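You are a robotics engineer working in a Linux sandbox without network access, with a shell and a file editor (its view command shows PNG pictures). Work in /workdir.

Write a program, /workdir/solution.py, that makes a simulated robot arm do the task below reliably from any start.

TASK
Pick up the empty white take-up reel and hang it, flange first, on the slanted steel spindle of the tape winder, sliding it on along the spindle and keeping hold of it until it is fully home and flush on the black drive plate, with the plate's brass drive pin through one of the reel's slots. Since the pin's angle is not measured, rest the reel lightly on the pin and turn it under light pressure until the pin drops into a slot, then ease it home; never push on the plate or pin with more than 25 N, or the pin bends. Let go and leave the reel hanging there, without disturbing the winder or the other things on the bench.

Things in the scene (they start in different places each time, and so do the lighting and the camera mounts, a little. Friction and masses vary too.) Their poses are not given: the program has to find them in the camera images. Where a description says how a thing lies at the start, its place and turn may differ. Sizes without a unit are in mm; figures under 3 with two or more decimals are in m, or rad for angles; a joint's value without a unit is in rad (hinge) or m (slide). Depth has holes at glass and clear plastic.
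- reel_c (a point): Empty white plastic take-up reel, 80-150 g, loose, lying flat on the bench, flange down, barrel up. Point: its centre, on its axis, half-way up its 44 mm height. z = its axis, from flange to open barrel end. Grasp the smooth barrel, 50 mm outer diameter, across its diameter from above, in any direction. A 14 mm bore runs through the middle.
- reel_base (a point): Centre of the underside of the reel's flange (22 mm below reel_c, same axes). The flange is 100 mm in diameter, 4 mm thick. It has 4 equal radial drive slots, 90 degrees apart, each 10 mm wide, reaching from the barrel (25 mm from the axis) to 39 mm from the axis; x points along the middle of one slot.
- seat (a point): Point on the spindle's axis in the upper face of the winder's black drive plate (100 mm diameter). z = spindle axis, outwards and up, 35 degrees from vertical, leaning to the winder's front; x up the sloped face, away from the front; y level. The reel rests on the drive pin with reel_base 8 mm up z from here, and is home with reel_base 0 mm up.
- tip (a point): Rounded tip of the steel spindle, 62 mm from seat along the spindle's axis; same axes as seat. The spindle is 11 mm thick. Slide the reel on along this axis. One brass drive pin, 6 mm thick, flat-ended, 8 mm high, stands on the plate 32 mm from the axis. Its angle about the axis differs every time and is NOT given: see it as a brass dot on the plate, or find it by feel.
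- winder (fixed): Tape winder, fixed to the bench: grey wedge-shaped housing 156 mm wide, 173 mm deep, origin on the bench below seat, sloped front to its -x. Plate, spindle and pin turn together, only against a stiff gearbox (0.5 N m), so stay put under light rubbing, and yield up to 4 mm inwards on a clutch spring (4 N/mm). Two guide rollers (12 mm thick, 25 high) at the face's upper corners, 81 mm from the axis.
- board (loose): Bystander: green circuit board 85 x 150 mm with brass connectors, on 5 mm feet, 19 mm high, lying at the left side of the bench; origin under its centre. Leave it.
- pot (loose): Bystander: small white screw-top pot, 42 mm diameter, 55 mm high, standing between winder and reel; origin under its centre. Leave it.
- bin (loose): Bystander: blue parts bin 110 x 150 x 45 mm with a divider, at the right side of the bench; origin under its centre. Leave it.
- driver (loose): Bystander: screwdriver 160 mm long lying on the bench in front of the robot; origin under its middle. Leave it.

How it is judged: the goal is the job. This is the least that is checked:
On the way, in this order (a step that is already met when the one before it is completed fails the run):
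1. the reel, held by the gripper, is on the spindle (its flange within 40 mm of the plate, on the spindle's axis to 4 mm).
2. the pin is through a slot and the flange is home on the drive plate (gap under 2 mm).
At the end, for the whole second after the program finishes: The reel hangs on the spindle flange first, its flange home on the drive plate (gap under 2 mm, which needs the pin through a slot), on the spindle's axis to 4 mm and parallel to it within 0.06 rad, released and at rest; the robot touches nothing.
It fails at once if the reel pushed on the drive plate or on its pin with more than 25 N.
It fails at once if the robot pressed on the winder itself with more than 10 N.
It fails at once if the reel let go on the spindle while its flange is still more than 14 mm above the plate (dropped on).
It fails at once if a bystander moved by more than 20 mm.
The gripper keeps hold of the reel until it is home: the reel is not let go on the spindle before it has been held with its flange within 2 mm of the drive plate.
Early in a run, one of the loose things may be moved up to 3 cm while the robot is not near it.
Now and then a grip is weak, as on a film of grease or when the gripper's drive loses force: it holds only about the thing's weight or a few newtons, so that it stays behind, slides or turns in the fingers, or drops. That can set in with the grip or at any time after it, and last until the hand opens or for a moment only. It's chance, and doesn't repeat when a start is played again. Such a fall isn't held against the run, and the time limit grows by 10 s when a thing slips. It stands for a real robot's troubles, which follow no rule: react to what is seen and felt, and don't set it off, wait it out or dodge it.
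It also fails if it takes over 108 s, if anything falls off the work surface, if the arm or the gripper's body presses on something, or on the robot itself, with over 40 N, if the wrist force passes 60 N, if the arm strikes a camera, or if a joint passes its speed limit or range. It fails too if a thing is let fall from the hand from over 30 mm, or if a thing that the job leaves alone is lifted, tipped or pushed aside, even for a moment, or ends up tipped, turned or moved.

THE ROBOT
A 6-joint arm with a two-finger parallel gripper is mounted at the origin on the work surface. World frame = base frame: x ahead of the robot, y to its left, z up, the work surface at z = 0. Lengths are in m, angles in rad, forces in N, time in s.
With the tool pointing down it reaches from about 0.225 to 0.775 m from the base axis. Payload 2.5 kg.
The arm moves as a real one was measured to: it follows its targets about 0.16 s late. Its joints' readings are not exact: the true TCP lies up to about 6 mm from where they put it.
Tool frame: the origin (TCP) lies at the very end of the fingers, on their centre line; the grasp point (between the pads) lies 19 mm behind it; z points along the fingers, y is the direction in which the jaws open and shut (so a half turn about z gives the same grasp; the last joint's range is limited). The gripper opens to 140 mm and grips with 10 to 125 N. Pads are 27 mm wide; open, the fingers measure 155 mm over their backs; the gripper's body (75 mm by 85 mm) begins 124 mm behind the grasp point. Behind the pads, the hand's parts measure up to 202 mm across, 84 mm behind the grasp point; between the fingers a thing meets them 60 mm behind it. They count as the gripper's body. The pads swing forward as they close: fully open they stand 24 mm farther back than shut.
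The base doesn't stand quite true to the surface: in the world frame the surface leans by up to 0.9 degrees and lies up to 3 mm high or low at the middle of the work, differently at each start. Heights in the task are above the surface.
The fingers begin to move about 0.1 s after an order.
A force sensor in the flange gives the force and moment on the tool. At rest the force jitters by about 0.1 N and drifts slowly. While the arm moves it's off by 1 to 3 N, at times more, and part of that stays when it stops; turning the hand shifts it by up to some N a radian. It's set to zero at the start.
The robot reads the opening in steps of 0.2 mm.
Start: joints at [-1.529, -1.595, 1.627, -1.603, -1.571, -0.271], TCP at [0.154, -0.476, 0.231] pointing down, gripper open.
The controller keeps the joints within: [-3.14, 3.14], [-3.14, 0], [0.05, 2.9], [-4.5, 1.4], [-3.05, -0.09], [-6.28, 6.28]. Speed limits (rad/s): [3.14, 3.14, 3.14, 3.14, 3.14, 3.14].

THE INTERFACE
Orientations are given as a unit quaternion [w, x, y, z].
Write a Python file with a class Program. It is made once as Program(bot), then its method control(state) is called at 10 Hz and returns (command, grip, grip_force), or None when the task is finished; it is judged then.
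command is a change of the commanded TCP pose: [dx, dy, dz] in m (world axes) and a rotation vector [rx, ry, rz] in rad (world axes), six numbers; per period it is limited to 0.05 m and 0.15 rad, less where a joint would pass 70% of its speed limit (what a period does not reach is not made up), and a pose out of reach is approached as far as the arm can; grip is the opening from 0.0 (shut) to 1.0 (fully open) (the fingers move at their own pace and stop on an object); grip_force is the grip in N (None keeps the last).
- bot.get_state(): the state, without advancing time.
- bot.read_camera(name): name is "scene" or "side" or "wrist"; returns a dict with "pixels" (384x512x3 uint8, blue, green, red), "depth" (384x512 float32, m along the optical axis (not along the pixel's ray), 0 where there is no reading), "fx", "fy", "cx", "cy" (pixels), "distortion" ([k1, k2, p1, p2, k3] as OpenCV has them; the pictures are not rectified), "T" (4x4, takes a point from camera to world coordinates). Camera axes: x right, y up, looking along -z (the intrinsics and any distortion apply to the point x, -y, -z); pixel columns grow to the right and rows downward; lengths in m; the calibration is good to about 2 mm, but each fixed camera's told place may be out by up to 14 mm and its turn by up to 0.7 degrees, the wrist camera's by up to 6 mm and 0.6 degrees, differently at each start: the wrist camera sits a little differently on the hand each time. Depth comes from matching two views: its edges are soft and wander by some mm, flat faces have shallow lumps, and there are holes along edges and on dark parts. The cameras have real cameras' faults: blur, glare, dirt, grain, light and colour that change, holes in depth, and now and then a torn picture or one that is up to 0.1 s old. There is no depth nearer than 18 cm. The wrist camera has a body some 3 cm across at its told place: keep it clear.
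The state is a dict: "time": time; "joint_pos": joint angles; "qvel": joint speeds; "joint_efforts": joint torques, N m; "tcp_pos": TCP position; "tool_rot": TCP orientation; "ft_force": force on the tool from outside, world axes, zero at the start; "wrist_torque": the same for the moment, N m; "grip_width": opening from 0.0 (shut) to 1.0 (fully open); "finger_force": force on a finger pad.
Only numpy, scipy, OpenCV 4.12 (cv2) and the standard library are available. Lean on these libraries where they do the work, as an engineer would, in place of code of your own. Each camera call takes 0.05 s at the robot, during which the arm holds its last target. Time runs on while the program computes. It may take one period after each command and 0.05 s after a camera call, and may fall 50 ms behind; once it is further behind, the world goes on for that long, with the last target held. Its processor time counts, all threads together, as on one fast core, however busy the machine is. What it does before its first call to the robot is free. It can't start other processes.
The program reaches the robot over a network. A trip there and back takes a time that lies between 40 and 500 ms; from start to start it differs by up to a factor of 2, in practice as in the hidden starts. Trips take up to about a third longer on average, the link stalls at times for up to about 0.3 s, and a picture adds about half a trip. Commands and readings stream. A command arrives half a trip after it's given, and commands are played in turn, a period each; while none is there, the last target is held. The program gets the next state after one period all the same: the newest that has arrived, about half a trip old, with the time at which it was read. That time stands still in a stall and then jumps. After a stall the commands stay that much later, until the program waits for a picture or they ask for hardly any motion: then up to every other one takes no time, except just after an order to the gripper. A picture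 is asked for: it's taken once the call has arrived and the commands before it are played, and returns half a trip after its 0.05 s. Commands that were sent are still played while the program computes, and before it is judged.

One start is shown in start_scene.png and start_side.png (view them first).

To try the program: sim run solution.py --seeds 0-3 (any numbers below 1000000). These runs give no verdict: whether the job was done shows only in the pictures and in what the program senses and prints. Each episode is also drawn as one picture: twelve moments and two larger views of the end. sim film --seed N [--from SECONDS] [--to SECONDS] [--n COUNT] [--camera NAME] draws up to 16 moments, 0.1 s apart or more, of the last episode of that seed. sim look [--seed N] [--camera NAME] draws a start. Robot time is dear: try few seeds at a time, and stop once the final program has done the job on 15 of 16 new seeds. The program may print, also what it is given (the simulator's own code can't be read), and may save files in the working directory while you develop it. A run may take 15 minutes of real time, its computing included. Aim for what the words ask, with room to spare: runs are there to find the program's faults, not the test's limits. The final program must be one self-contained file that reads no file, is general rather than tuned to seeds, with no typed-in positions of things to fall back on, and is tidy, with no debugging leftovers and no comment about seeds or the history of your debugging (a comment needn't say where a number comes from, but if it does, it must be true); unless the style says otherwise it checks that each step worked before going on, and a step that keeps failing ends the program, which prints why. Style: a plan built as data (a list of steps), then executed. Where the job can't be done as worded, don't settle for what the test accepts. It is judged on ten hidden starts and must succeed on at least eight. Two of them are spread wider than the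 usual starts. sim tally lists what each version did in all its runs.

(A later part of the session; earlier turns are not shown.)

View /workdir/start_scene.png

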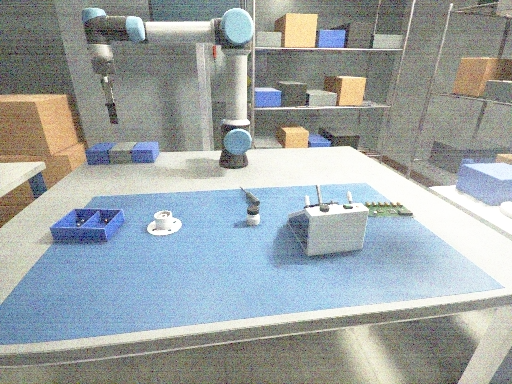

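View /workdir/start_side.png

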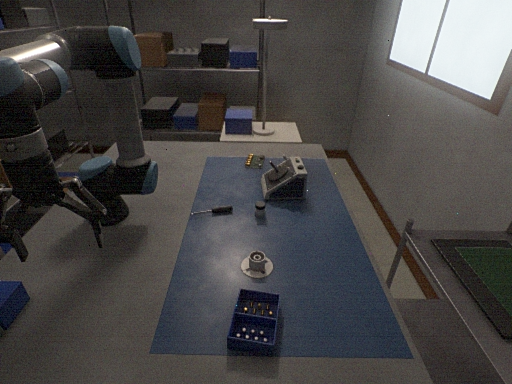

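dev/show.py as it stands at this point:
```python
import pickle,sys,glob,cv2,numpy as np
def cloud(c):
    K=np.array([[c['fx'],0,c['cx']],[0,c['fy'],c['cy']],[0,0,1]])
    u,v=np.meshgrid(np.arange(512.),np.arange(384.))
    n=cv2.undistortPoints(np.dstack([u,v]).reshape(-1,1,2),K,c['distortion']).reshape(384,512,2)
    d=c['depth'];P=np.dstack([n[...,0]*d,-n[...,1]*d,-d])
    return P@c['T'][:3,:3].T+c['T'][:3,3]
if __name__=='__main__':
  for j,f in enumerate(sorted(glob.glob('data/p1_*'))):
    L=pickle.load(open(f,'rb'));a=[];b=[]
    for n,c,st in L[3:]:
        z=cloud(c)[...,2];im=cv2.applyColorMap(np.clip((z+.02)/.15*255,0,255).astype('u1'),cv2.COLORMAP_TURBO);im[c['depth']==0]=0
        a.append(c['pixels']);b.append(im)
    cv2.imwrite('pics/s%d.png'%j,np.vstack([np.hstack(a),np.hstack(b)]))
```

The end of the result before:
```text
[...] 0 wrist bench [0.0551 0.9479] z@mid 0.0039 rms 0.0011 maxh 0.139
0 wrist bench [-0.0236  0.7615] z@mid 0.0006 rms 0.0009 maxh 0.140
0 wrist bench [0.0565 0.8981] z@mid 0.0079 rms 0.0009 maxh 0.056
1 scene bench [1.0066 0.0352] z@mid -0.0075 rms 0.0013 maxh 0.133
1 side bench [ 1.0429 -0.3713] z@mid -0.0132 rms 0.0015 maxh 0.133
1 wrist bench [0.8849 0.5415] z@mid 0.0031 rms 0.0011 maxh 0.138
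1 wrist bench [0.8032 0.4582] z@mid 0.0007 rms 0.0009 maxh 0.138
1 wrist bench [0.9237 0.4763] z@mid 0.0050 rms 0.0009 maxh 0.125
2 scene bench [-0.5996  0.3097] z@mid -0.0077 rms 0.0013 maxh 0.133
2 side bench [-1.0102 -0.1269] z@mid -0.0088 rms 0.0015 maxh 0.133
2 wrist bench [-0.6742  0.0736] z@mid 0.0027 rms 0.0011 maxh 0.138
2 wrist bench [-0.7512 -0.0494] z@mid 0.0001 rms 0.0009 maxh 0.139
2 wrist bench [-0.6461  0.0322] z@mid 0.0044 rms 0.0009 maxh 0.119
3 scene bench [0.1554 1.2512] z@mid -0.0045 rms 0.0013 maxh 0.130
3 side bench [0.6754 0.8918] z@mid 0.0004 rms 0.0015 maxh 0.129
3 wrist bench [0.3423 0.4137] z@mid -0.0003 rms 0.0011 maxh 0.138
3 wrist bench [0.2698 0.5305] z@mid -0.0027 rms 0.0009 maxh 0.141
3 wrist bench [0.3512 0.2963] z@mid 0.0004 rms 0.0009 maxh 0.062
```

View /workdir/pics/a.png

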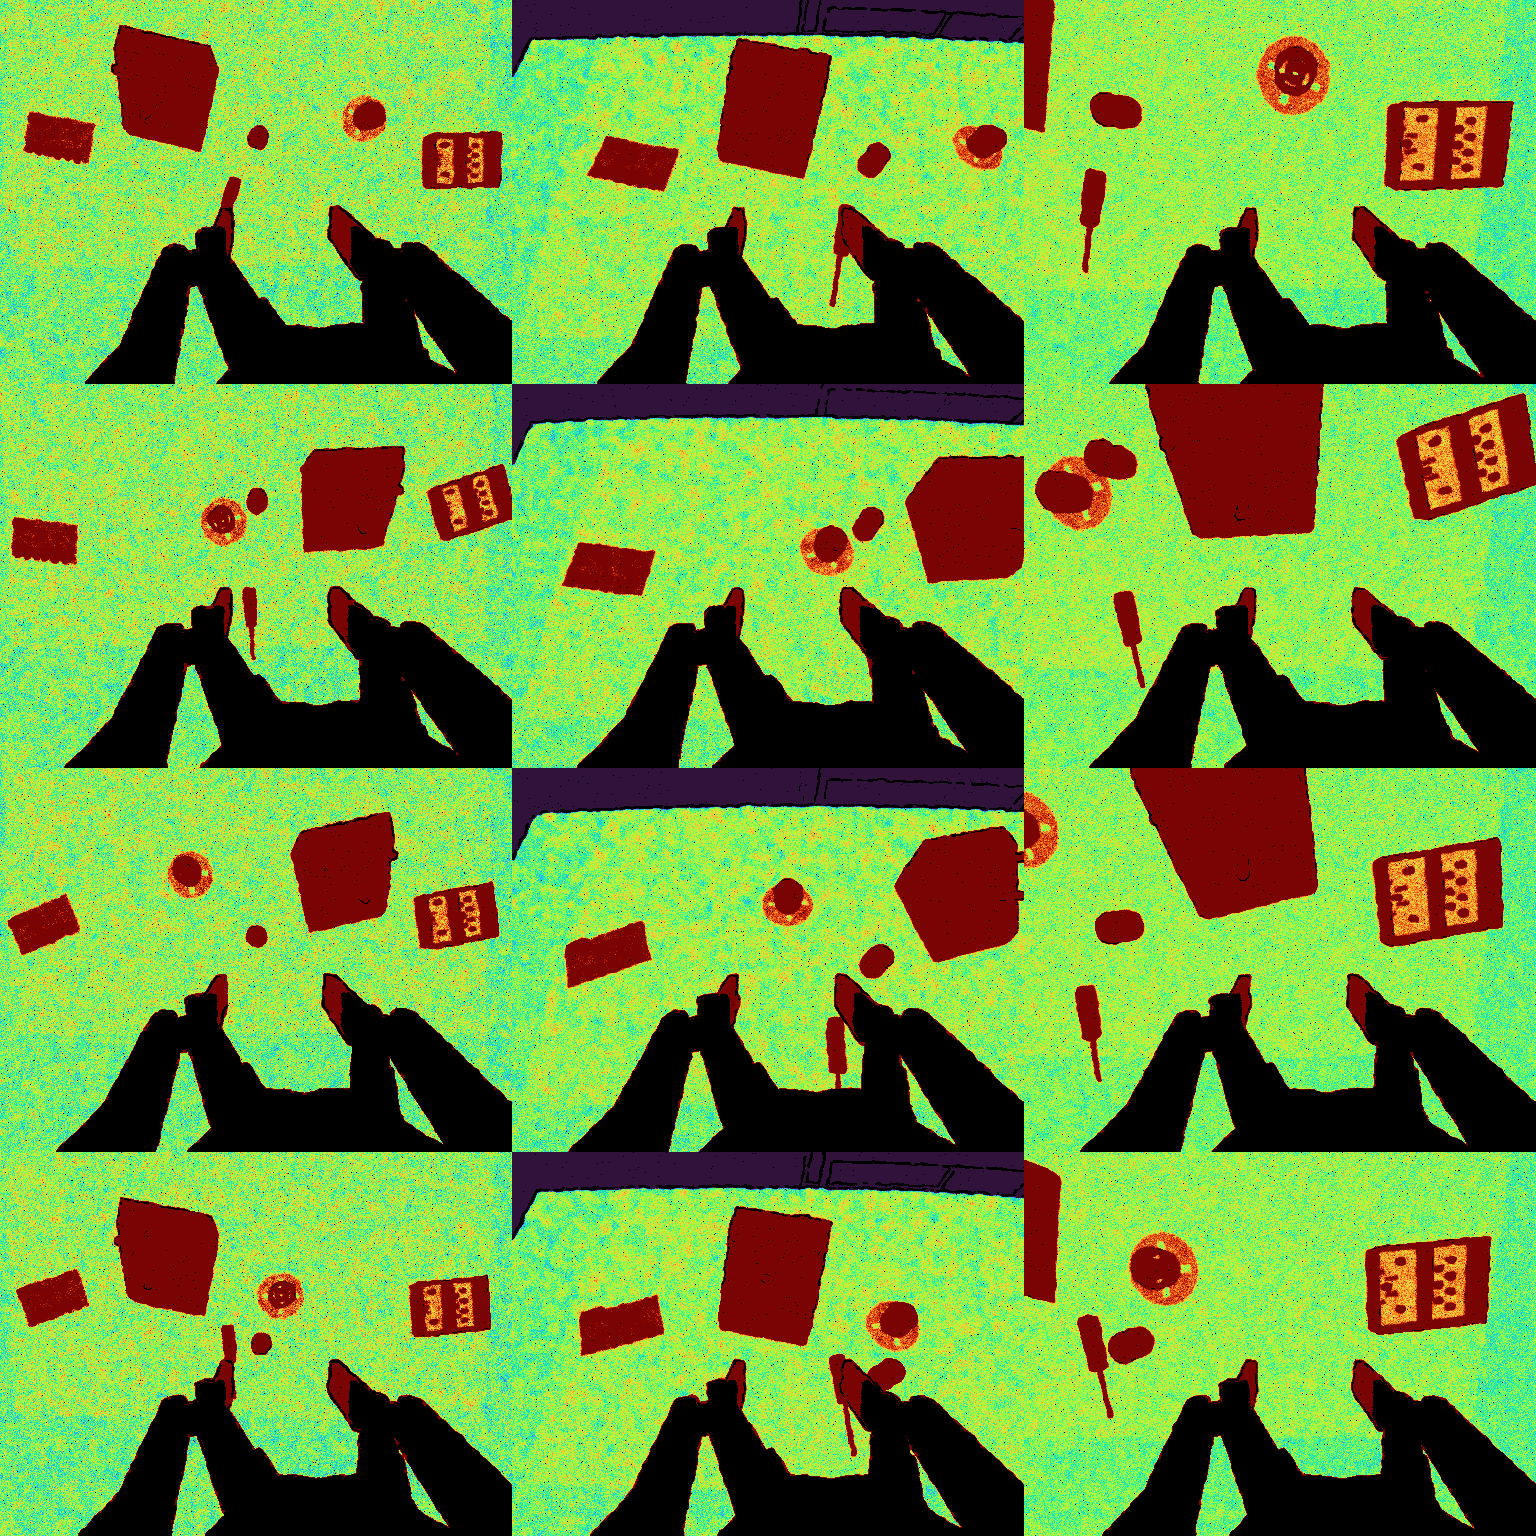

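```bash
cd /workdir; cat > dev/an2.py <<'E'
import sys;sys.path.insert(0,'dev')
from show import *
np.set_printoptions(precision=4,suppress=True)
rng=np.random.default_rng(0)
rows=[]
for j,f in enumerate(sorted(glob.glob('data/p1_*'))):
    L=pickle.load(open(f,'rb'));row=[]
    for k in (3,4 if j in(0,3) else 5):
        c=L[k][1];P=cloud(c);ok=(c['depth']>0.25)&(P[...,2]>.03)&(P[...,2]<.135)&(P[...,0]<.8)&(P[...,0]>.3)
        Q=P[ok];best=0
        for i in range(600):
            a=Q[rng.integers(len(Q),size=3)];n=np.cross(a[1]-a[0],a[2]-a[0]);n/=np.linalg.norm(n)*np.sign(n[2])+1e-12
            if abs(np.degrees(np.arccos(n[2]))-35)>4: continue
            m=abs((Q-a[0])@n)<.0015
            if m.sum()>best: best=m.sum();M=m
        for i in range(3):
            o=Q[M].mean(0);n=np.linalg.svd(Q[M]-o,full_matrices=False)[2][2];n*=np.sign(n[2]);M=abs((Q-o)@n)<.002
        print(j,k,o,np.degrees(np.arccos(n[2])),np.degrees(np.arctan2(-n[1],-n[0])))
        h=(P-o)@n
        v,u=np.argwhere(ok)[M].mean(0).astype(int)
        im=cv2.applyColorMap(np.clip((h+.01)/.03*255,0,255).astype('u1'),cv2.COLORMAP_TURBO);im[c['depth']==0]=0
        for x in (im,c['pixels']): row.append(cv2.resize(cv2.getRectSubPix(x,(180,180),(float(u),float(v))),None,fx=2,fy=2,interpolation=0))
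    rows.append(np.hstack(row))
cv2.imwrite('pics/a.png',np.vstack(rows))
E
python3 dev/an2.py
```

View /workdir/pics/a.png

```text
0 3 [0.6498 0.1581 0.0985] 34.58397640478605 -11.594776885559504
0 4 [0.6427 0.1615 0.0876] 34.737676125220965 -11.954457449267768
1 3 [ 0.6027 -0.1869  0.0927] 35.7901127341114 3.043267293694063
1 5 [ 0.591  -0.1947  0.0861] 36.010098992564345 3.53207074395743
2 3 [ 0.622  -0.183   0.0921] 34.102180341410694 14.053142362002573
2 5 [ 0.6033 -0.1924  0.0807] 34.475222598128106 13.720260175994719
3 3 [0.6204 0.1559 0.0924] 35.04281407682897 -10.543400965450488
3 4 [0.6135 0.161  0.0841] 35.06515596182524 -10.689044960562027
```

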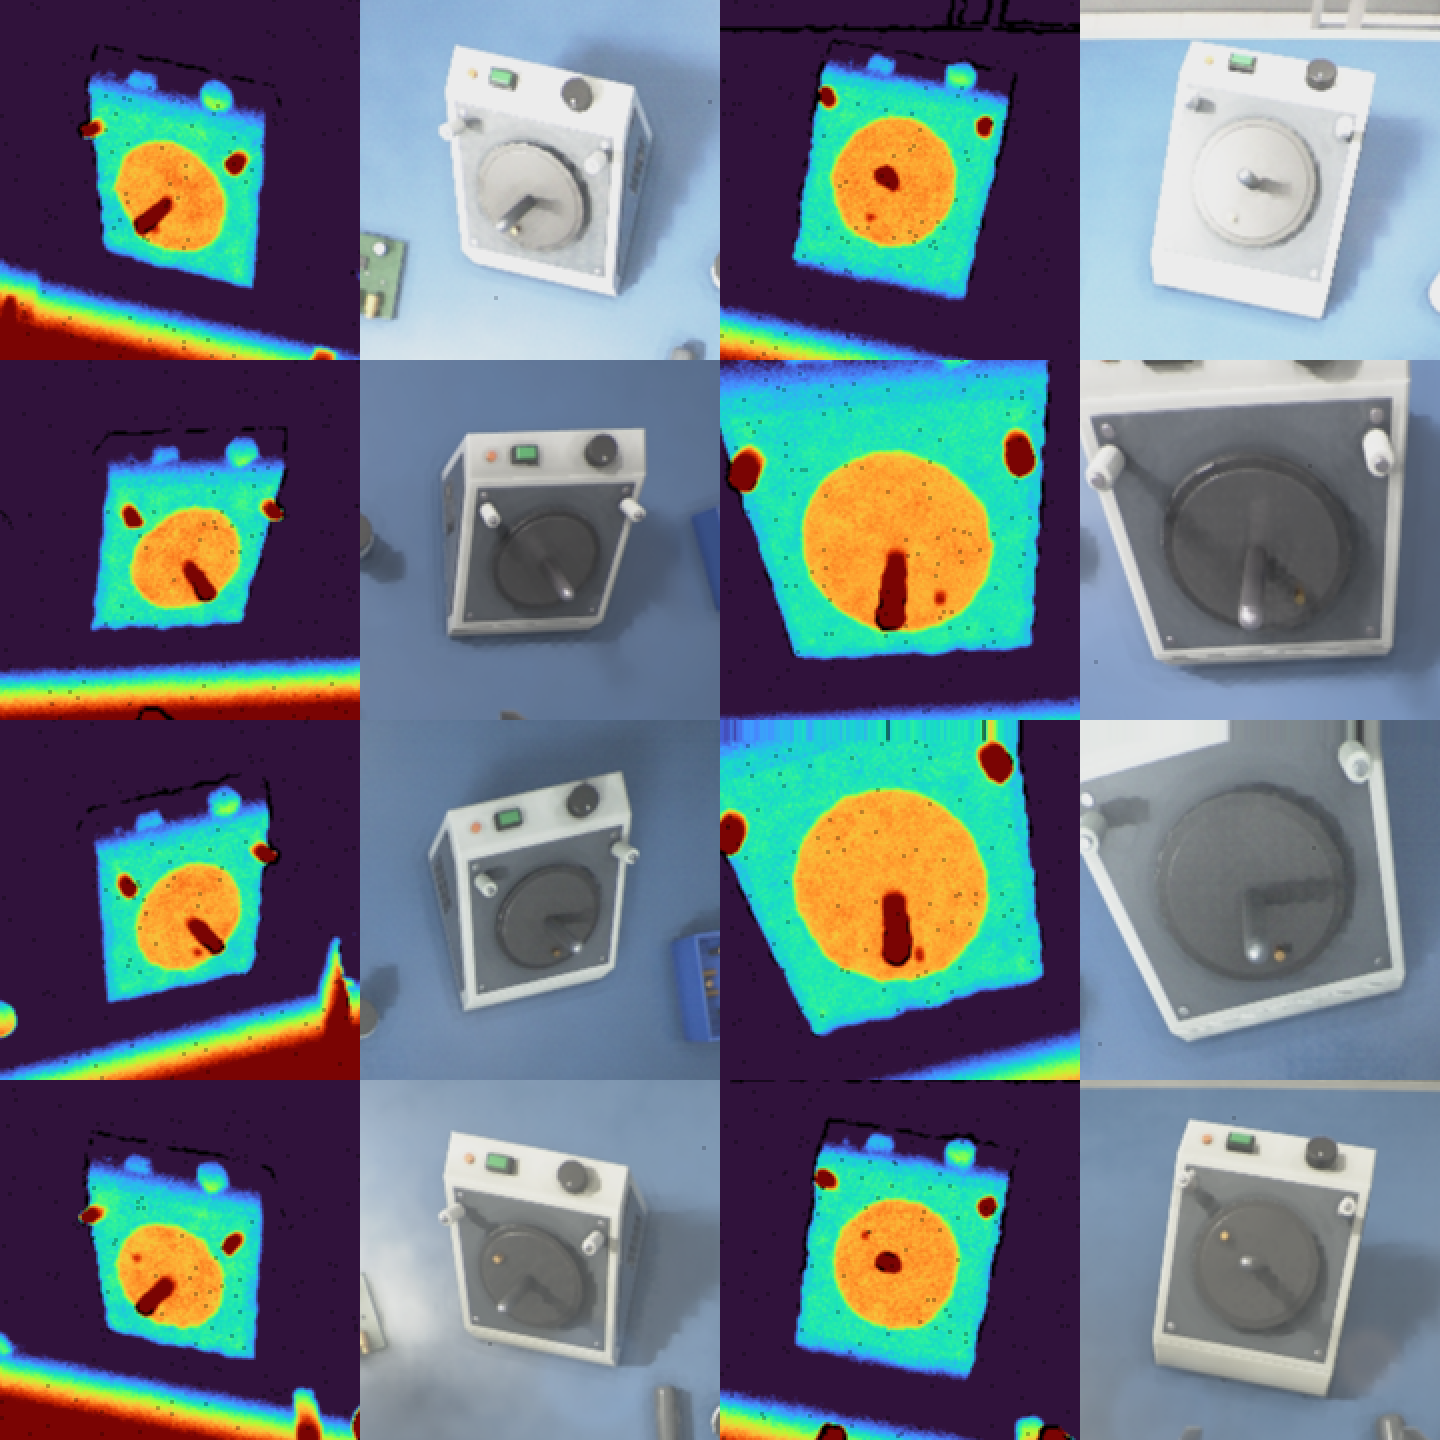

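```bash
cd /workdir; cat > dev/core.py <<'E'
import cv2
import numpy as np
from scipy.optimize import least_squares
from scipy.spatial.transform import Rotation

MM = 1e-3
DEG = np.pi / 180
DISC_RADIUS = 50 * MM
FLANGE_THICKNESS = 4 * MM
SPINDLE_TILT = 35 * DEG
FLIP = np.diag([1.0, -1.0, -1.0, 1.0])

class StepFailed(Exception): pass

def pose(position=(0, 0, 0), rotvec=(0, 0, 0)):
    T = np.eye(4)
    T[:3, :3] = Rotation.from_rotvec(rotvec).as_matrix()
    T[:3, 3] = position
    return T

def frame(origin, z, x_hint):
    z = z / np.linalg.norm(z)
    y = np.cross(z, x_hint); y /= np.linalg.norm(y)
    T = np.eye(4)
    T[:3] = np.column_stack([np.cross(y, z), y, z, origin])
    return T

def to_local(T, points):
    return (points - T[:3, 3]) @ T[:3, :3]

class View:
    _rays = None
    def __init__(self, shot, mount_fix=np.eye(4)):
        self.K = np.array([[shot["fx"], 0, shot["cx"]], [0, shot["fy"], shot["cy"]], [0, 0, 1]])
        self.distortion = np.asarray(shot["distortion"], float)
        self.T = shot["T"] @ mount_fix @ FLIP
        self.depth = shot["depth"]
        if View._rays is None:
            grid = np.indices(self.depth.shape, dtype=np.float32)[::-1].reshape(2, -1).T
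            flat = cv2.undistortPoints(grid[:, None], self.K, self.distortion)[:, 0]
            View._rays = np.c_[flat, np.ones(len(flat))].reshape(*self.depth.shape, 3)
        self.grid = (View._rays * self.depth[..., None]) @ self.T[:3, :3].T + self.T[:3, 3]
        self.points = self.grid[self.depth > 0]

def fit_plane(points, origin, normal, bands):
    for band in bands:
        near = points[np.abs((points - origin) @ normal) < band]
        if len(near) < 100:
            raise StepFailed("too little depth on a flat face")
        origin = near.mean(0)
        axis = np.linalg.eigh(np.cov(near.T))[1][:, 0]
        normal = axis * np.sign(axis @ normal)
    return origin, normal

def find_bench(view):
    origin, normal = fit_plane(view.points[::7], np.zeros(3), np.array([0, 0, 1.0]), np.array([25, 10, 4, 2]) * MM)
    return frame(origin, normal, [1, 0, 0])

def best_match(xy, rings, cell=3 * MM):
    """rings: (inner, outer, flags)"""
    low = xy.min(0) - 0.07
    index = ((xy - low) / cell).astype(int)
    shape = tuple(index.max(0) + 24)
    flat = np.ravel_multi_index(index.T, shape)
    def density(w):
        return np.bincount(flat, w, shape[0] * shape[1]).reshape(shape).astype(np.float32)
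    total = density(None)
    r = np.hypot(*np.mgrid[-23:24, -23:24]) * cell
    score = 1.0
    for inner, outer, flags in rings:
        kernel = ((r >= inner) & (r <= outer)).astype(np.float32)
        score = score * cv2.filter2D(density(flags), -1, kernel) / (cv2.filter2D(total, -1, kernel) + 10)
    best = np.unravel_index(score.argmax(), shape)
    return low + (np.array(best) + 0.5) * cell, score[best]

def find_reel(view, bench):
    p = to_local(bench, view.points[np.hypot(*view.points[:, :2].T) < 0.9])
    p = p[np.abs(p[:, 2] - 0.03) < 0.04]
    h = p[:, 2]
    xy, score = best_match(p[:, :2], [(0, 26 * MM, h > 12 * MM), (31 * MM, 47 * MM, np.abs(h - 4.5 * MM) < 2.5 * MM), (54 * MM, 62 * MM, h < 2 * MM)])
    return bench @ pose([*xy, 0]), score

def find_winder(view, bench):
    p = to_local(bench, view.points)
    p = p[(p[:, 2] > 0.03) & (p[:, 2] < 0.15) & (np.hypot(*view.points[:, :2].T) < 0.95)]
    votes = []
    for yaw in np.arange(-90, 90, 1.5) * DEG:
        normal = Rotation.from_euler("yz", [-SPINDLE_TILT, yaw]).apply([0, 0, 1])
        count, edges = np.histogram(p @ normal, np.arange(-1, 1, 2 * MM))
        count = count[1:] + count[:-1]
        votes.append((count.max(), edges[count.argmax() + 1], normal))
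    _, offset, normal = max(votes, key=lambda v: v[0])
    origin, normal = fit_plane(p, offset * normal, normal, np.array([3, 2, 2]) * MM)
    face = frame(origin, normal, [0, 0, 1])
    q = to_local(face, p)
    q = q[np.abs(q[:, 2]) < 0.02]
    xy, score = best_match(q[:, :2], [(10 * MM, 46 * MM, np.abs(q[:, 2] - 12 * MM) < 4 * MM), (54 * MM, 62 * MM, np.abs(q[:, 2]) < 4 * MM)])
    return bench @ face @ pose([*xy, 12 * MM]), score
E
cat dev/core.py > dev/probe2.py; cat >> dev/probe2.py <<'E'
import pickle,time
np.set_printoptions(precision=4,suppress=True)
class Program:
    def __init__(s,bot):
        s.bot=bot; s.log=[]; s.g=s.run(); s.grip=1.0; s.force=40
    def control(s,st):
        s.st=st
        return next(s.g,None)
    def wait(s,n):
        for i in range(n): yield [0]*6,s.grip,s.force
    def move(s,T):
        d=T[:3,3]-s.T[:3,3]; r=Rotation.from_matrix(T[:3,:3]@s.T[:3,:3].T).as_rotvec()
        n=int(max(6,np.linalg.norm(d)/0.02,np.linalg.norm(r)/0.08))
        u=np.linspace(0,1,n+1);u=(1-np.cos(np.pi*u))/2
        for k in np.diff(u): yield [*(d*k),*(r*k)],s.grip,s.force
        s.T=T
        yield from s.wait(5)
    def pic(s,n):
        c=s.bot.read_camera('wrist'); st=s.bot.get_state(); s.log.append((n,c,st,s.T)); print(n,st['time'],(st['tcp_pos']-s.T[:3,3])*1000,st['grip_width']*140,st['finger_force'],st['ft_force'])
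        return View(c)
    def run(s):
        s.T=pose(s.st['tcp_pos'],Rotation.from_quat(s.st['tool_rot'],scalar_first=True).as_rotvec())
        yield from s.move(pose([0.42,0,0.36],[0,-.2,0])@FLIP)
        v=s.pic('survey');b=find_bench(v);reel,sc=find_reel(v,b);seat,sw=find_winder(v,b);print(reel[:3,3],sc,seat[:3,3],sw)
        for a in (-45,0,45):
            yield from s.move(seat@pose([0,0,.1],[0,0,a*DEG])@FLIP); s.pic('winder')
        yield from s.move(pose([0,0,.05])@s.T)
        s.grip=.6
        yield from s.move(reel@pose([0,0,.20])@FLIP)
        yield from s.move(reel@pose([0,0,.09])@FLIP)
        v=s.pic('reel');b=find_bench(v);reel,sc=find_reel(v,b);print(reel[:3,3],sc)
        yield from s.move(reel@pose([0,0,.014])@FLIP);s.pic('pre')
        s.grip=0;yield from s.wait(12);s.pic('grip')
        yield from s.move(reel@pose([0,0,.20])@FLIP);s.pic('lift')
        yield from s.move(seat@pose([0,0,.13])@FLIP)
        yield from s.move(seat@pose([0,0,.095])@FLIP);s.pic('stand')
        yield from s.move(seat@pose([0,0,.095],[0,0,.6])@FLIP);s.pic('stand')
        pickle.dump((s.log,seat,reel),open('data/p2_%.0f.pkl'%(time.time()*1000%1e8),'wb'))
E
cat > dev/t.py <<'E'
import sys,glob,pickle,time;sys.path.insert(0,'dev')
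from core import *
np.set_printoptions(precision=4,suppress=True)
for f in sorted(glob.glob('data/p1_*')):
    L=pickle.load(open(f,'rb'));t=time.time();v=View(L[3][1]);b=find_bench(v);r,s=find_reel(v,b);w,sw=find_winder(v,b);print(r[:3,3],s,w[:3,3],w[:3,2],sw,time.time()-t)
E
python3 dev/t.py
```

```text
[ 0.6277 -0.2518 -0.0003] 0.6779994 [0.633  0.1716 0.0997] [-0.5559  0.1153  0.8232] 0.95414233 0.21198129653930664
[0.5857 0.0604 0.0041] 0.59457177 [ 0.5847 -0.1961  0.0942] [-0.5831 -0.0319  0.8117] 0.9556754 0.15630412101745605
[0.6549 0.1337 0.0016] 0.6911685 [ 0.6053 -0.1914  0.0942] [-0.5441 -0.1354  0.828 ] 0.95502436 0.1751551628112793
[ 0.5746 -0.0644 -0.0007] 0.5565345 [0.6046 0.1682 0.0946] [-0.5648  0.1048  0.8186] 0.9555026 0.11561918258666992
```

```bash
cd /workdir; sim run dev/probe2.py --seeds 0-1; cat > dev/show2.py <<'E'
import sys,glob,pickle,time;sys.path.insert(0,'dev')
from core import *
for j,f in enumerate(sorted(glob.glob('data/p2_*'))):
    L,seat,reel=pickle.load(open(f,'rb'));a=[];b=[]
    for k in (2,4,6,7,8):
        n,c,st,T=L[k];v=View(c)
        h=to_local(T@FLIP,v.grid)[...,2]+{2:.1,4:.09}.get(k,.01)
        im=cv2.applyColorMap(np.clip((h+.02)/.06*255,0,255).astype('u1'),cv2.COLORMAP_TURBO);im[c['depth']==0]=0
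        cr=lambda x:cv2.resize(x[110:300,180:370],None,fx=2,fy=2,interpolation=0)
        a.append(cr(c['pixels']));b.append(cr(im))
    cv2.imwrite('pics/s%d.png'%j,np.vstack([np.hstack(a),np.hstack(b)]))
E
python3 dev/show2.py
```

View /workdir/pics/s0.png

View /workdir/pics/s1.png

```text
seed 0: ran (30.63 s, 0.12 s of it while the program computed)
  peaks (forces smoothed over 0.04 s; joint_speed as a share of its limit): {'wrist_N': 6.99, 'joint_speed': 0.55}
  printed:
    survey 3.8417 [ 0.0116 -0.0018  0.019 ] 140.05999999999997 0.0 [-9.4003 -4.7021 -1.713 ]
    [ 0.6254 -0.2336 -0.0009] 0.7208948 [0.6326 0.17   0.0985] 0.96673656
    winder 6.5667 [ 0.0035 -0.0044  0.0171] 140.05999999999997 0.0 [-1.372  -0.3489 -1.4742]
    winder 8.8 [ 0.0087 -0.0098 -0.001 ] 140.05999999999997 0.0 [-6.4904 -3.4431 -3.5749]
    winder 10.9 [ 0.0106 -0.0053  0.0158] 140.05999999999997 0.0 [-8.3083 -9.0236 -4.0087]
    reel 16.5083 [0.0067 0.0061 0.0003] 84.036 0.0 [-9.294  -3.8456  0.3179]
    [ 0.6243 -0.2534  0.0053] 0.6860619
    pre 18.325 [ 0.0004 -0.0118  0.0054] 84.036 0.0 [-8.9769 -3.9419  0.5096]
    grip 20.3 [ 0.24   -0.2038  0.3842] 47.93999999999999 39.98431278654607 [-8.9485 -4.1107  3.6784]
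    lift 22.5417 [-0.0548  0.0364 -0.1603] 47.93999999999999 39.76012029539561 [-8.8876 -4.4658 -1.857 ]
    stand 26.9167 [-0.1245 -0.0021 -0.2497] 47.93999999999999 39.7788757213857 [-6.5289 -3.1065 -5.346 ]
    stand 29.0583 [-0.1247 -0.0055 -0.2619] 47.93999999999999 39.84560668497579 [-8.2522 -7.0301 -5.5712]
seed 1: ran (27.86 s, 0.12 s of it while the program computed)
  peaks (forces smoothed over 0.04 s; joint_speed as a share of its limit): {'wrist_N': 5.21, 'joint_speed': 0.55}
  printed:
    survey 3.7167 [-0.0028 -0.0003 -0.0047] 140.05999999999997 0.0 [0.6462 6.0371 0.9089]
    [0.6311 0.1423 0.0011] 0.69682336 [ 0.6067 -0.1914  0.0942] 0.95794076
    winder 6.3917 [-0.0001  0.0133  0.0064] 140.05999999999997 0.0 [-1.5645  3.0393  2.5313]
    winder 8.4 [ 0.0031  0.0132 -0.0012] 140.05999999999997 0.0 [-1.5268  7.0723  2.7916]
    winder 10.3333 [-0.0085  0.0029 -0.0021] 140.05999999999997 0.0 [-5.1469  9.8062  0.5501]
    reel 15.3333 [-0.0075  0.0037  0.0088] 84.036 0.0 [1.8722 6.3924 0.1975]
    [0.6509 0.1296 0.0036] 0.6238266
    pre 17.0083 [-0.0027 -0.0143  0.0089] 84.036 0.0 [1.7247 6.6253 0.4191]
    grip 18.7667 [0.0616 0.008  0.0906] 48.50399999999999 9.270333865143243 [2.2604 7.2536 1.3845]
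    lift 20.7583 [-0.0659  0.0185 -0.1197] 46.623999999999995 46.486069173552096 [ 2.1584  6.5144 -1.5111]
    stand 24.625 [-0.0868  0.0357 -0.1564] 46.623999999999995 46.57531790435314 [-2.4213  7.2741  1.3682]
    stand 26.4083 [-0.0906  0.0209 -0.152 ] 46.623999999999995 46.575830611400306 [-4.1142  9.0519  0.2463]
seed 0 drawn, picture: /workdir/pics/film_7_0.png
seed 1 drawn, picture: /workdir/pics/film_7_1.png
2 run
```

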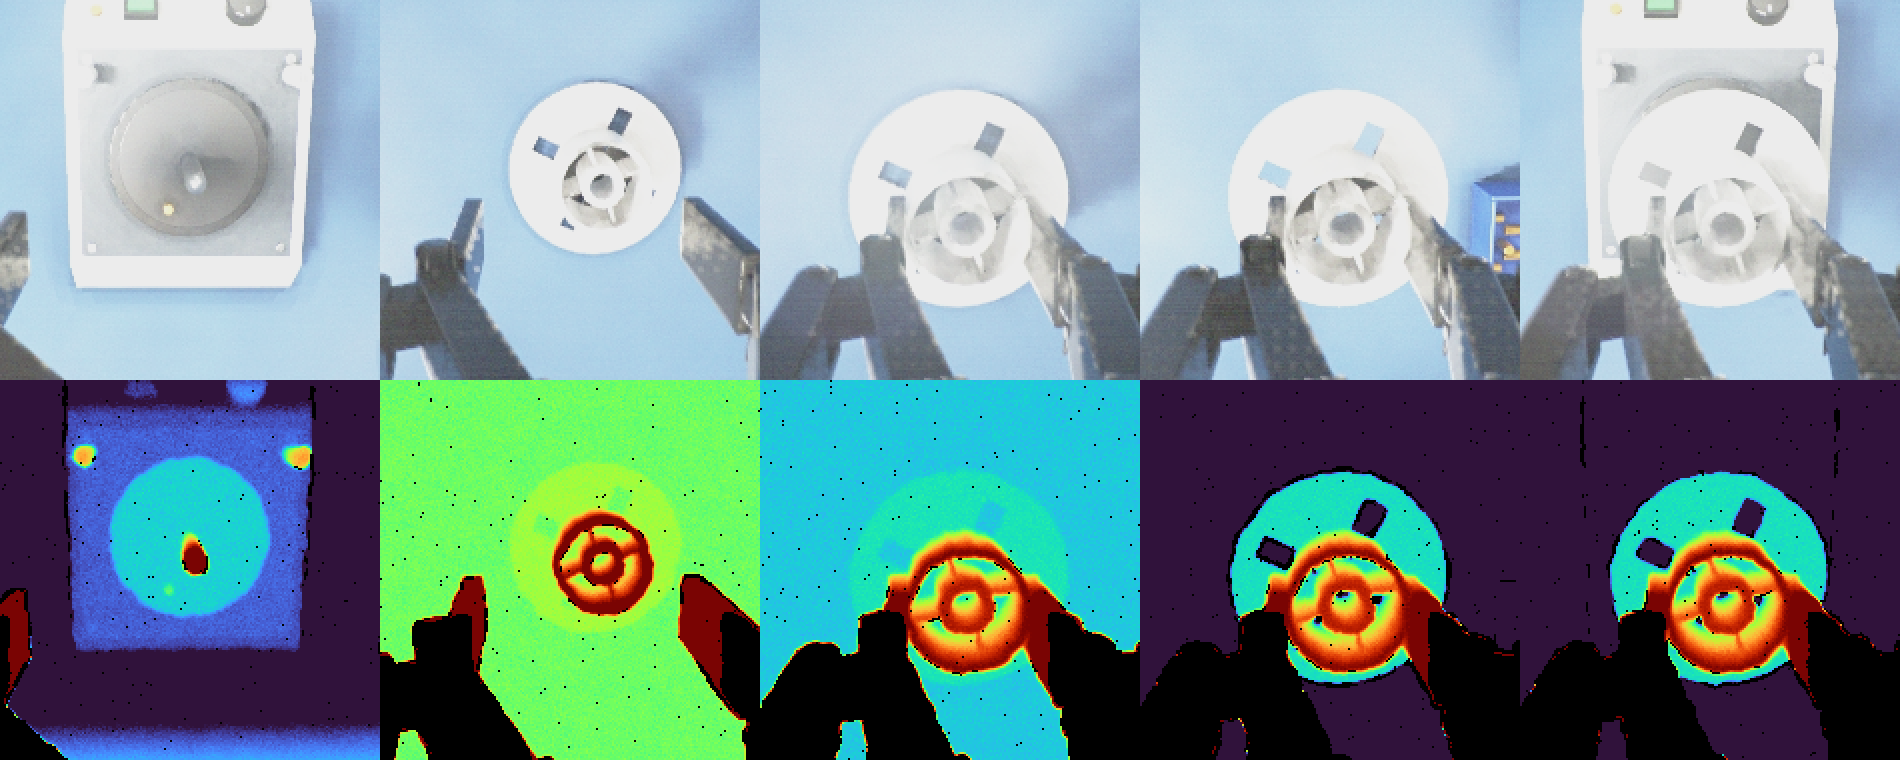

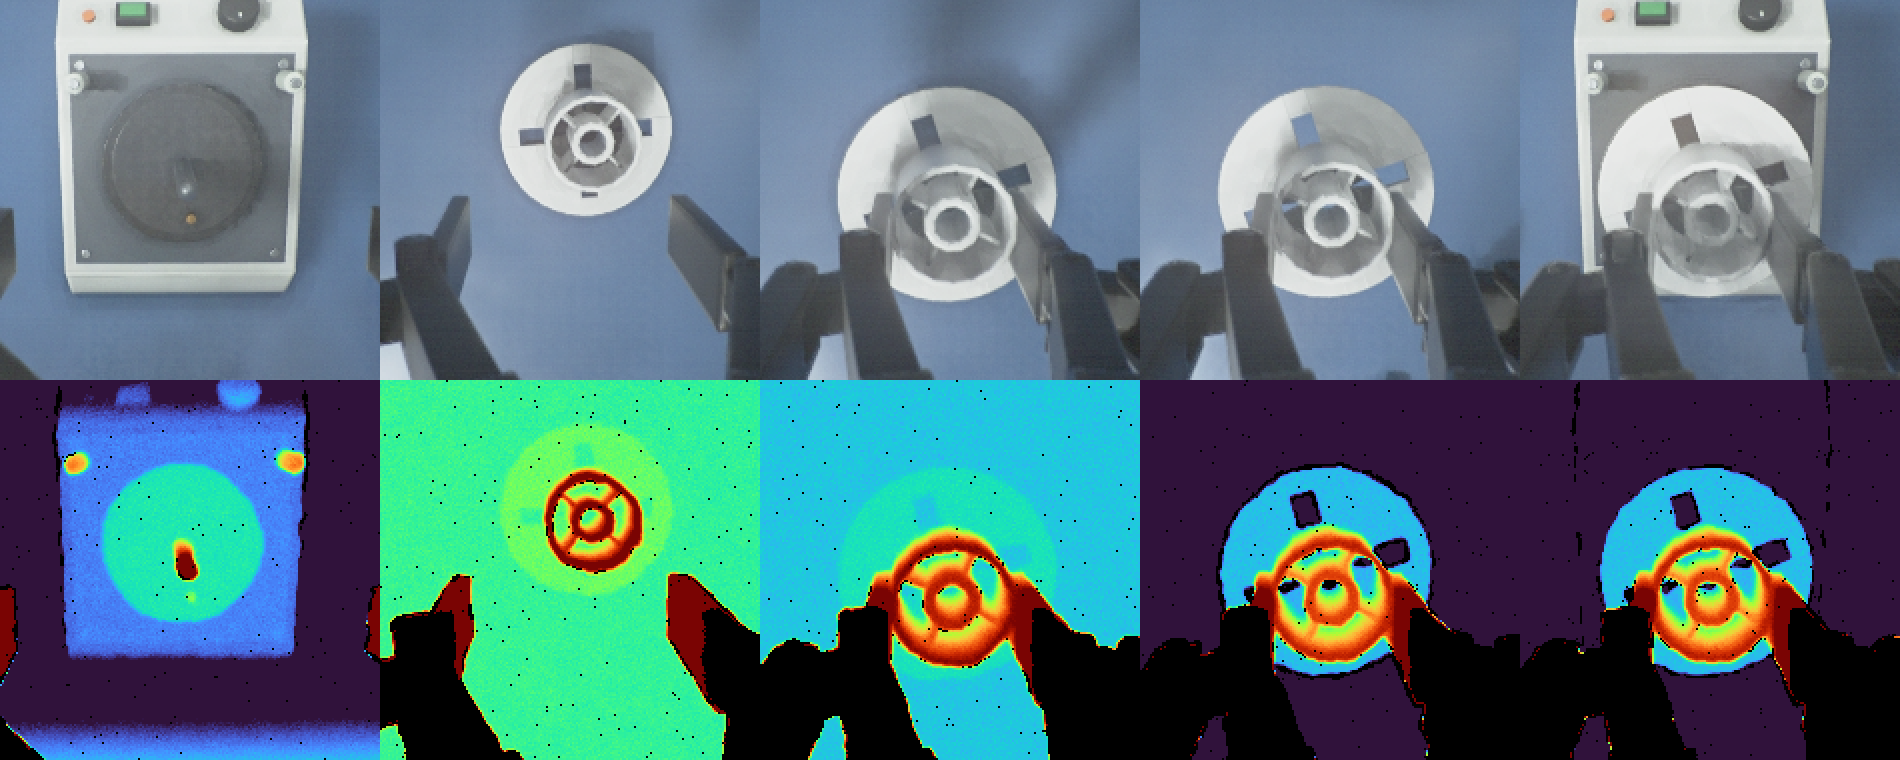

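```bash
cd /workdir; cat >> dev/core.py <<'E'

ANGLES = np.arange(360) * DEG
RADII = np.arange(0, 64, 0.5) * MM
def project(view, pts):
    c = to_local(view.T, pts.reshape(-1,3))
    x,y=c[:,0]/c[:,2],c[:,1]/c[:,2]
    uv = cv2.projectPoints(c, np.zeros(3), np.zeros(3), view.K, view.distortion)[0]
    return uv.reshape(*pts.shape[:-1],2).astype(np.float32)
def polar(view, disc, img=None):
    local = np.stack([np.outer(np.cos(ANGLES), RADII), np.outer(np.sin(ANGLES), RADII), np.zeros((360, len(RADII)))], -1)
    uv = project(view, local @ disc[:3,:3].T + disc[:3,3])
    if img is None:
        img = to_local(disc, view.grid)[..., 2].astype(np.float32)
        img[view.depth == 0] = np.nan
    return cv2.remap(img, uv, None, cv2.INTER_LINEAR)
def circle(ang, rad):
    xy = np.c_[np.cos(ang), np.sin(ang)] * rad[:, None]
    f = least_squares(lambda c: np.hypot(*(xy - c[:2]).T) - c[2], [0, 0, DISC_RADIUS], loss="cauchy", f_scale=0.8 * MM)
    return f.x, f.fun
def fit_disc(view, disc, drop):
    for band in (6, 3, 2):
        p = view.points; q = to_local(disc, p); r = np.hypot(q[:, 0], q[:, 1])
        o, n = fit_plane(p[(r > 29 * MM) & (r < 46 * MM)], disc[:3, 3], disc[:3, 2], np.array([band, 2, 1.5]) * MM)
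        disc = frame(disc[:3, 3] + n * ((o - disc[:3, 3]) @ n), n, disc[:3, 0])
        h = polar(view, disc)
        ang, rad = [], []
        for a, row in zip(ANGLES, h):
            on = np.flatnonzero(np.abs(row) < drop)
            on=on[on>84]
            if len(on) < 4: continue
            last = on[-1]
            beyond = row[last + 1:last + 12]
            if np.any(beyond < -drop) and not np.any(beyond > 0):
                ang.append(a); rad.append(RADII[last])
        c, res = circle(np.array(ang), np.array(rad))
        disc = disc @ pose([*c[:2], 0])
    return disc, c[2], len(ang), np.median(abs(res))
def colour_fit(view, disc, pix, sign):
    for i in range(2):
        g = polar(view, disc, pix.astype(np.float32)); h=polar(view,disc)
        d = np.gradient(cv2.GaussianBlur(g,(0,0),1), axis=1)
        d = np.linalg.norm(d,axis=2)[:, 93:108]
        k = d.argmax(1); ok=(d.max(1)>2)&(np.abs(h[:,88])<.002)&~(np.nanmax(h[:,90:112],1)>.003)
        c,res=circle(ANGLES[ok],RADII[93+k[ok]])
        disc = disc @ pose([*c[:2], 0])
    return disc,c[2],ok.sum(),np.median(abs(res))
E
cat > dev/t.py <<'E'
import sys,glob,pickle,time,warnings;sys.path.insert(0,'dev');warnings.simplefilter('ignore')
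from core import *
np.set_printoptions(precision=2,suppress=True)
for f in sorted(glob.glob('data/p2_*')):
    L,seat,reel=pickle.load(open(f,'rb'))
    for n,c,st,T in L[1:]:
        v=View(c);t=time.time()
        H=pose(st['tcp_pos'],Rotation.from_quat(st['tool_rot'],scalar_first=True).as_rotvec())@FLIP
        if n=='winder': g=ref=seat;drop=.005
        elif n in('reel','pre'): g=ref=reel@pose([0,0,.004]);drop=.002
        else: ref=H;g=ref@pose([0,0,-.01]);drop=.002
        d,r,k,e=fit_disc(v,g,drop);t=time.time()-t;D=np.linalg.inv(ref)@d
        d2,r2,k2,e2=colour_fit(v,d,c['pixels'],1);D2=np.linalg.inv(ref)@d2
        print('%7s'%n,D[:3,3]/MM,D[:2,2]/DEG,'r %.2f n %d e %.2f t %.2f'%(r/MM,k,e/MM,t),'|',D2[:2,3]/MM,'r %.2f n %d e %.2f'%(r2/MM,k2,e2/MM))
    A=np.vstack([Rotation.from_quat(s['tool_rot'],scalar_first=True).as_matrix() for n,c,s,T in L[:6]]);A=np.c_[A,np.tile(np.eye(3),(6,1))];y=np.hstack([s['ft_force'] for n,c,s,T in L[:6]])
    w=np.linalg.lstsq(A,y,rcond=None)[0];print(w,(y-A@w).reshape(-1,3))
E
python3 dev/t.py
```

```text
 winder [ 1.96 -1.24 -2.49] [-0.51  0.2 ] r 49.51 n 360 e 0.50 t 0.12 | [ 1.04 -1.24] r 49.76 n 351 e 0.32
 winder [ 2.39 -4.55 -2.49] [-0.11  0.12] r 49.55 n 360 e 0.43 t 0.12 | [ 2.67 -5.07] r 50.57 n 354 e 0.58
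 winder [ 4.81 -6.71 -2.57] [0.21 0.32] r 49.65 n 360 e 0.35 t 0.11 | [ 4.42 -6.71] r 50.33 n 352 e 0.39
   reel [ 1.82  1.24 -0.64] [0.02 0.04] r 50.20 n 341 e 0.33 t 0.12 | [1.27 1.46] r 50.74 n 347 e 0.25
    pre [1.65 0.37 0.03] [0.09 0.03] r 50.10 n 276 e 0.41 t 0.12 | [1.52 0.87] r 50.64 n 227 e 0.15
   grip [  1.89  -3.06 -10.36] [ 0.17 -0.03] r 50.05 n 257 e 0.45 t 0.12 | [ 2.03 -2.58] r 50.43 n 205 e 0.03
   lift [  1.91  -2.94 -10.46] [ 0.03 -0.16] r 48.29 n 259 e 0.28 t 0.12 | [ 2.11 -2.45] r 50.54 n 207 e 0.04
  stand [  1.84  -2.99 -10.31] [ 0.14 -0.11] r 48.34 n 266 e 0.33 t 0.12 | [ 2.16 -2.48] r 50.65 n 212 e 0.22
  stand [  1.97  -2.94 -10.29] [ 0.2  -0.12] r 48.38 n 262 e 0.37 t 0.14 | [ 1.95 -2.48] r 50.74 n 199 e 0.20
[-7.21 -3.81  1.1  -2.1  -8.12  1.19] [[-0.46 -0.39 -0.39]
 [ 0.28 -0.16 -0.52]
 [-0.1  -0.3   0.18]
 [-0.06  0.06  0.18]
 [ 0.01  0.44  0.18]
 [ 0.33  0.35  0.36]]
 winder [2.11 1.06 0.61] [-0.08  0.16] r 49.50 n 360 e 0.50 t 0.13 | [2.13 1.36] r 50.34 n 357 e 1.08
 winder [-0.75  0.01  0.55] [0.1  0.27] r 49.29 n 360 e 0.29 t 0.13 | [-0.3  -2.18] r 51.31 n 360 e 0.91
 winder [-2.11 -2.53  0.62] [0.03 0.38] r 49.28 n 360 e 0.29 t 0.13 | [-1.5  -4.72] r 51.28 n 349 e 0.89
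   reel [ 2.72 -0.33 -0.66] [0.1  0.02] r 50.13 n 353 e 0.41 t 0.10 | [ 2.42 -0.15] r 50.01 n 359 e 0.03
    pre [ 2.85 -0.55 -0.29] [0.04 0.04] r 49.88 n 286 e 0.38 t 0.14 | [ 2.77 -0.77] r 50.00 n 242 e 0.01
   grip [  4.12   2.63 -10.29] [ 0.25 -0.01] r 49.60 n 264 e 0.37 t 0.12 | [3.57 2.68] r 49.97 n 240 e 0.03
   lift [  4.34   2.83 -14.43] [ 0.09 -0.19] r 47.73 n 276 e 0.26 t 0.12 | [3.7  2.89] r 49.98 n 254 e 0.03
  stand [  4.03   2.88 -14.26] [ 0.17 -0.12] r 47.93 n 278 e 0.41 t 0.16 | [3.9  2.88] r 50.03 n 246 e 0.04
  stand [  4.18   2.89 -14.33] [ 0.09 -0.15] r 47.95 n 269 e 0.44 t 0.11 | [4.12 2.87] r 49.99 n 238 e 0.02
[ 5.4  -1.76 -3.93 -3.74  4.78 -3.73] [[-0.13 -0.5  -0.29]
 [-0.33  0.33  0.17]
 [ 0.43  0.08  0.22]
 [-0.16  0.13 -0.44]
 [ 0.17 -0.15  0.06]
 [ 0.02  0.1   0.28]]
```

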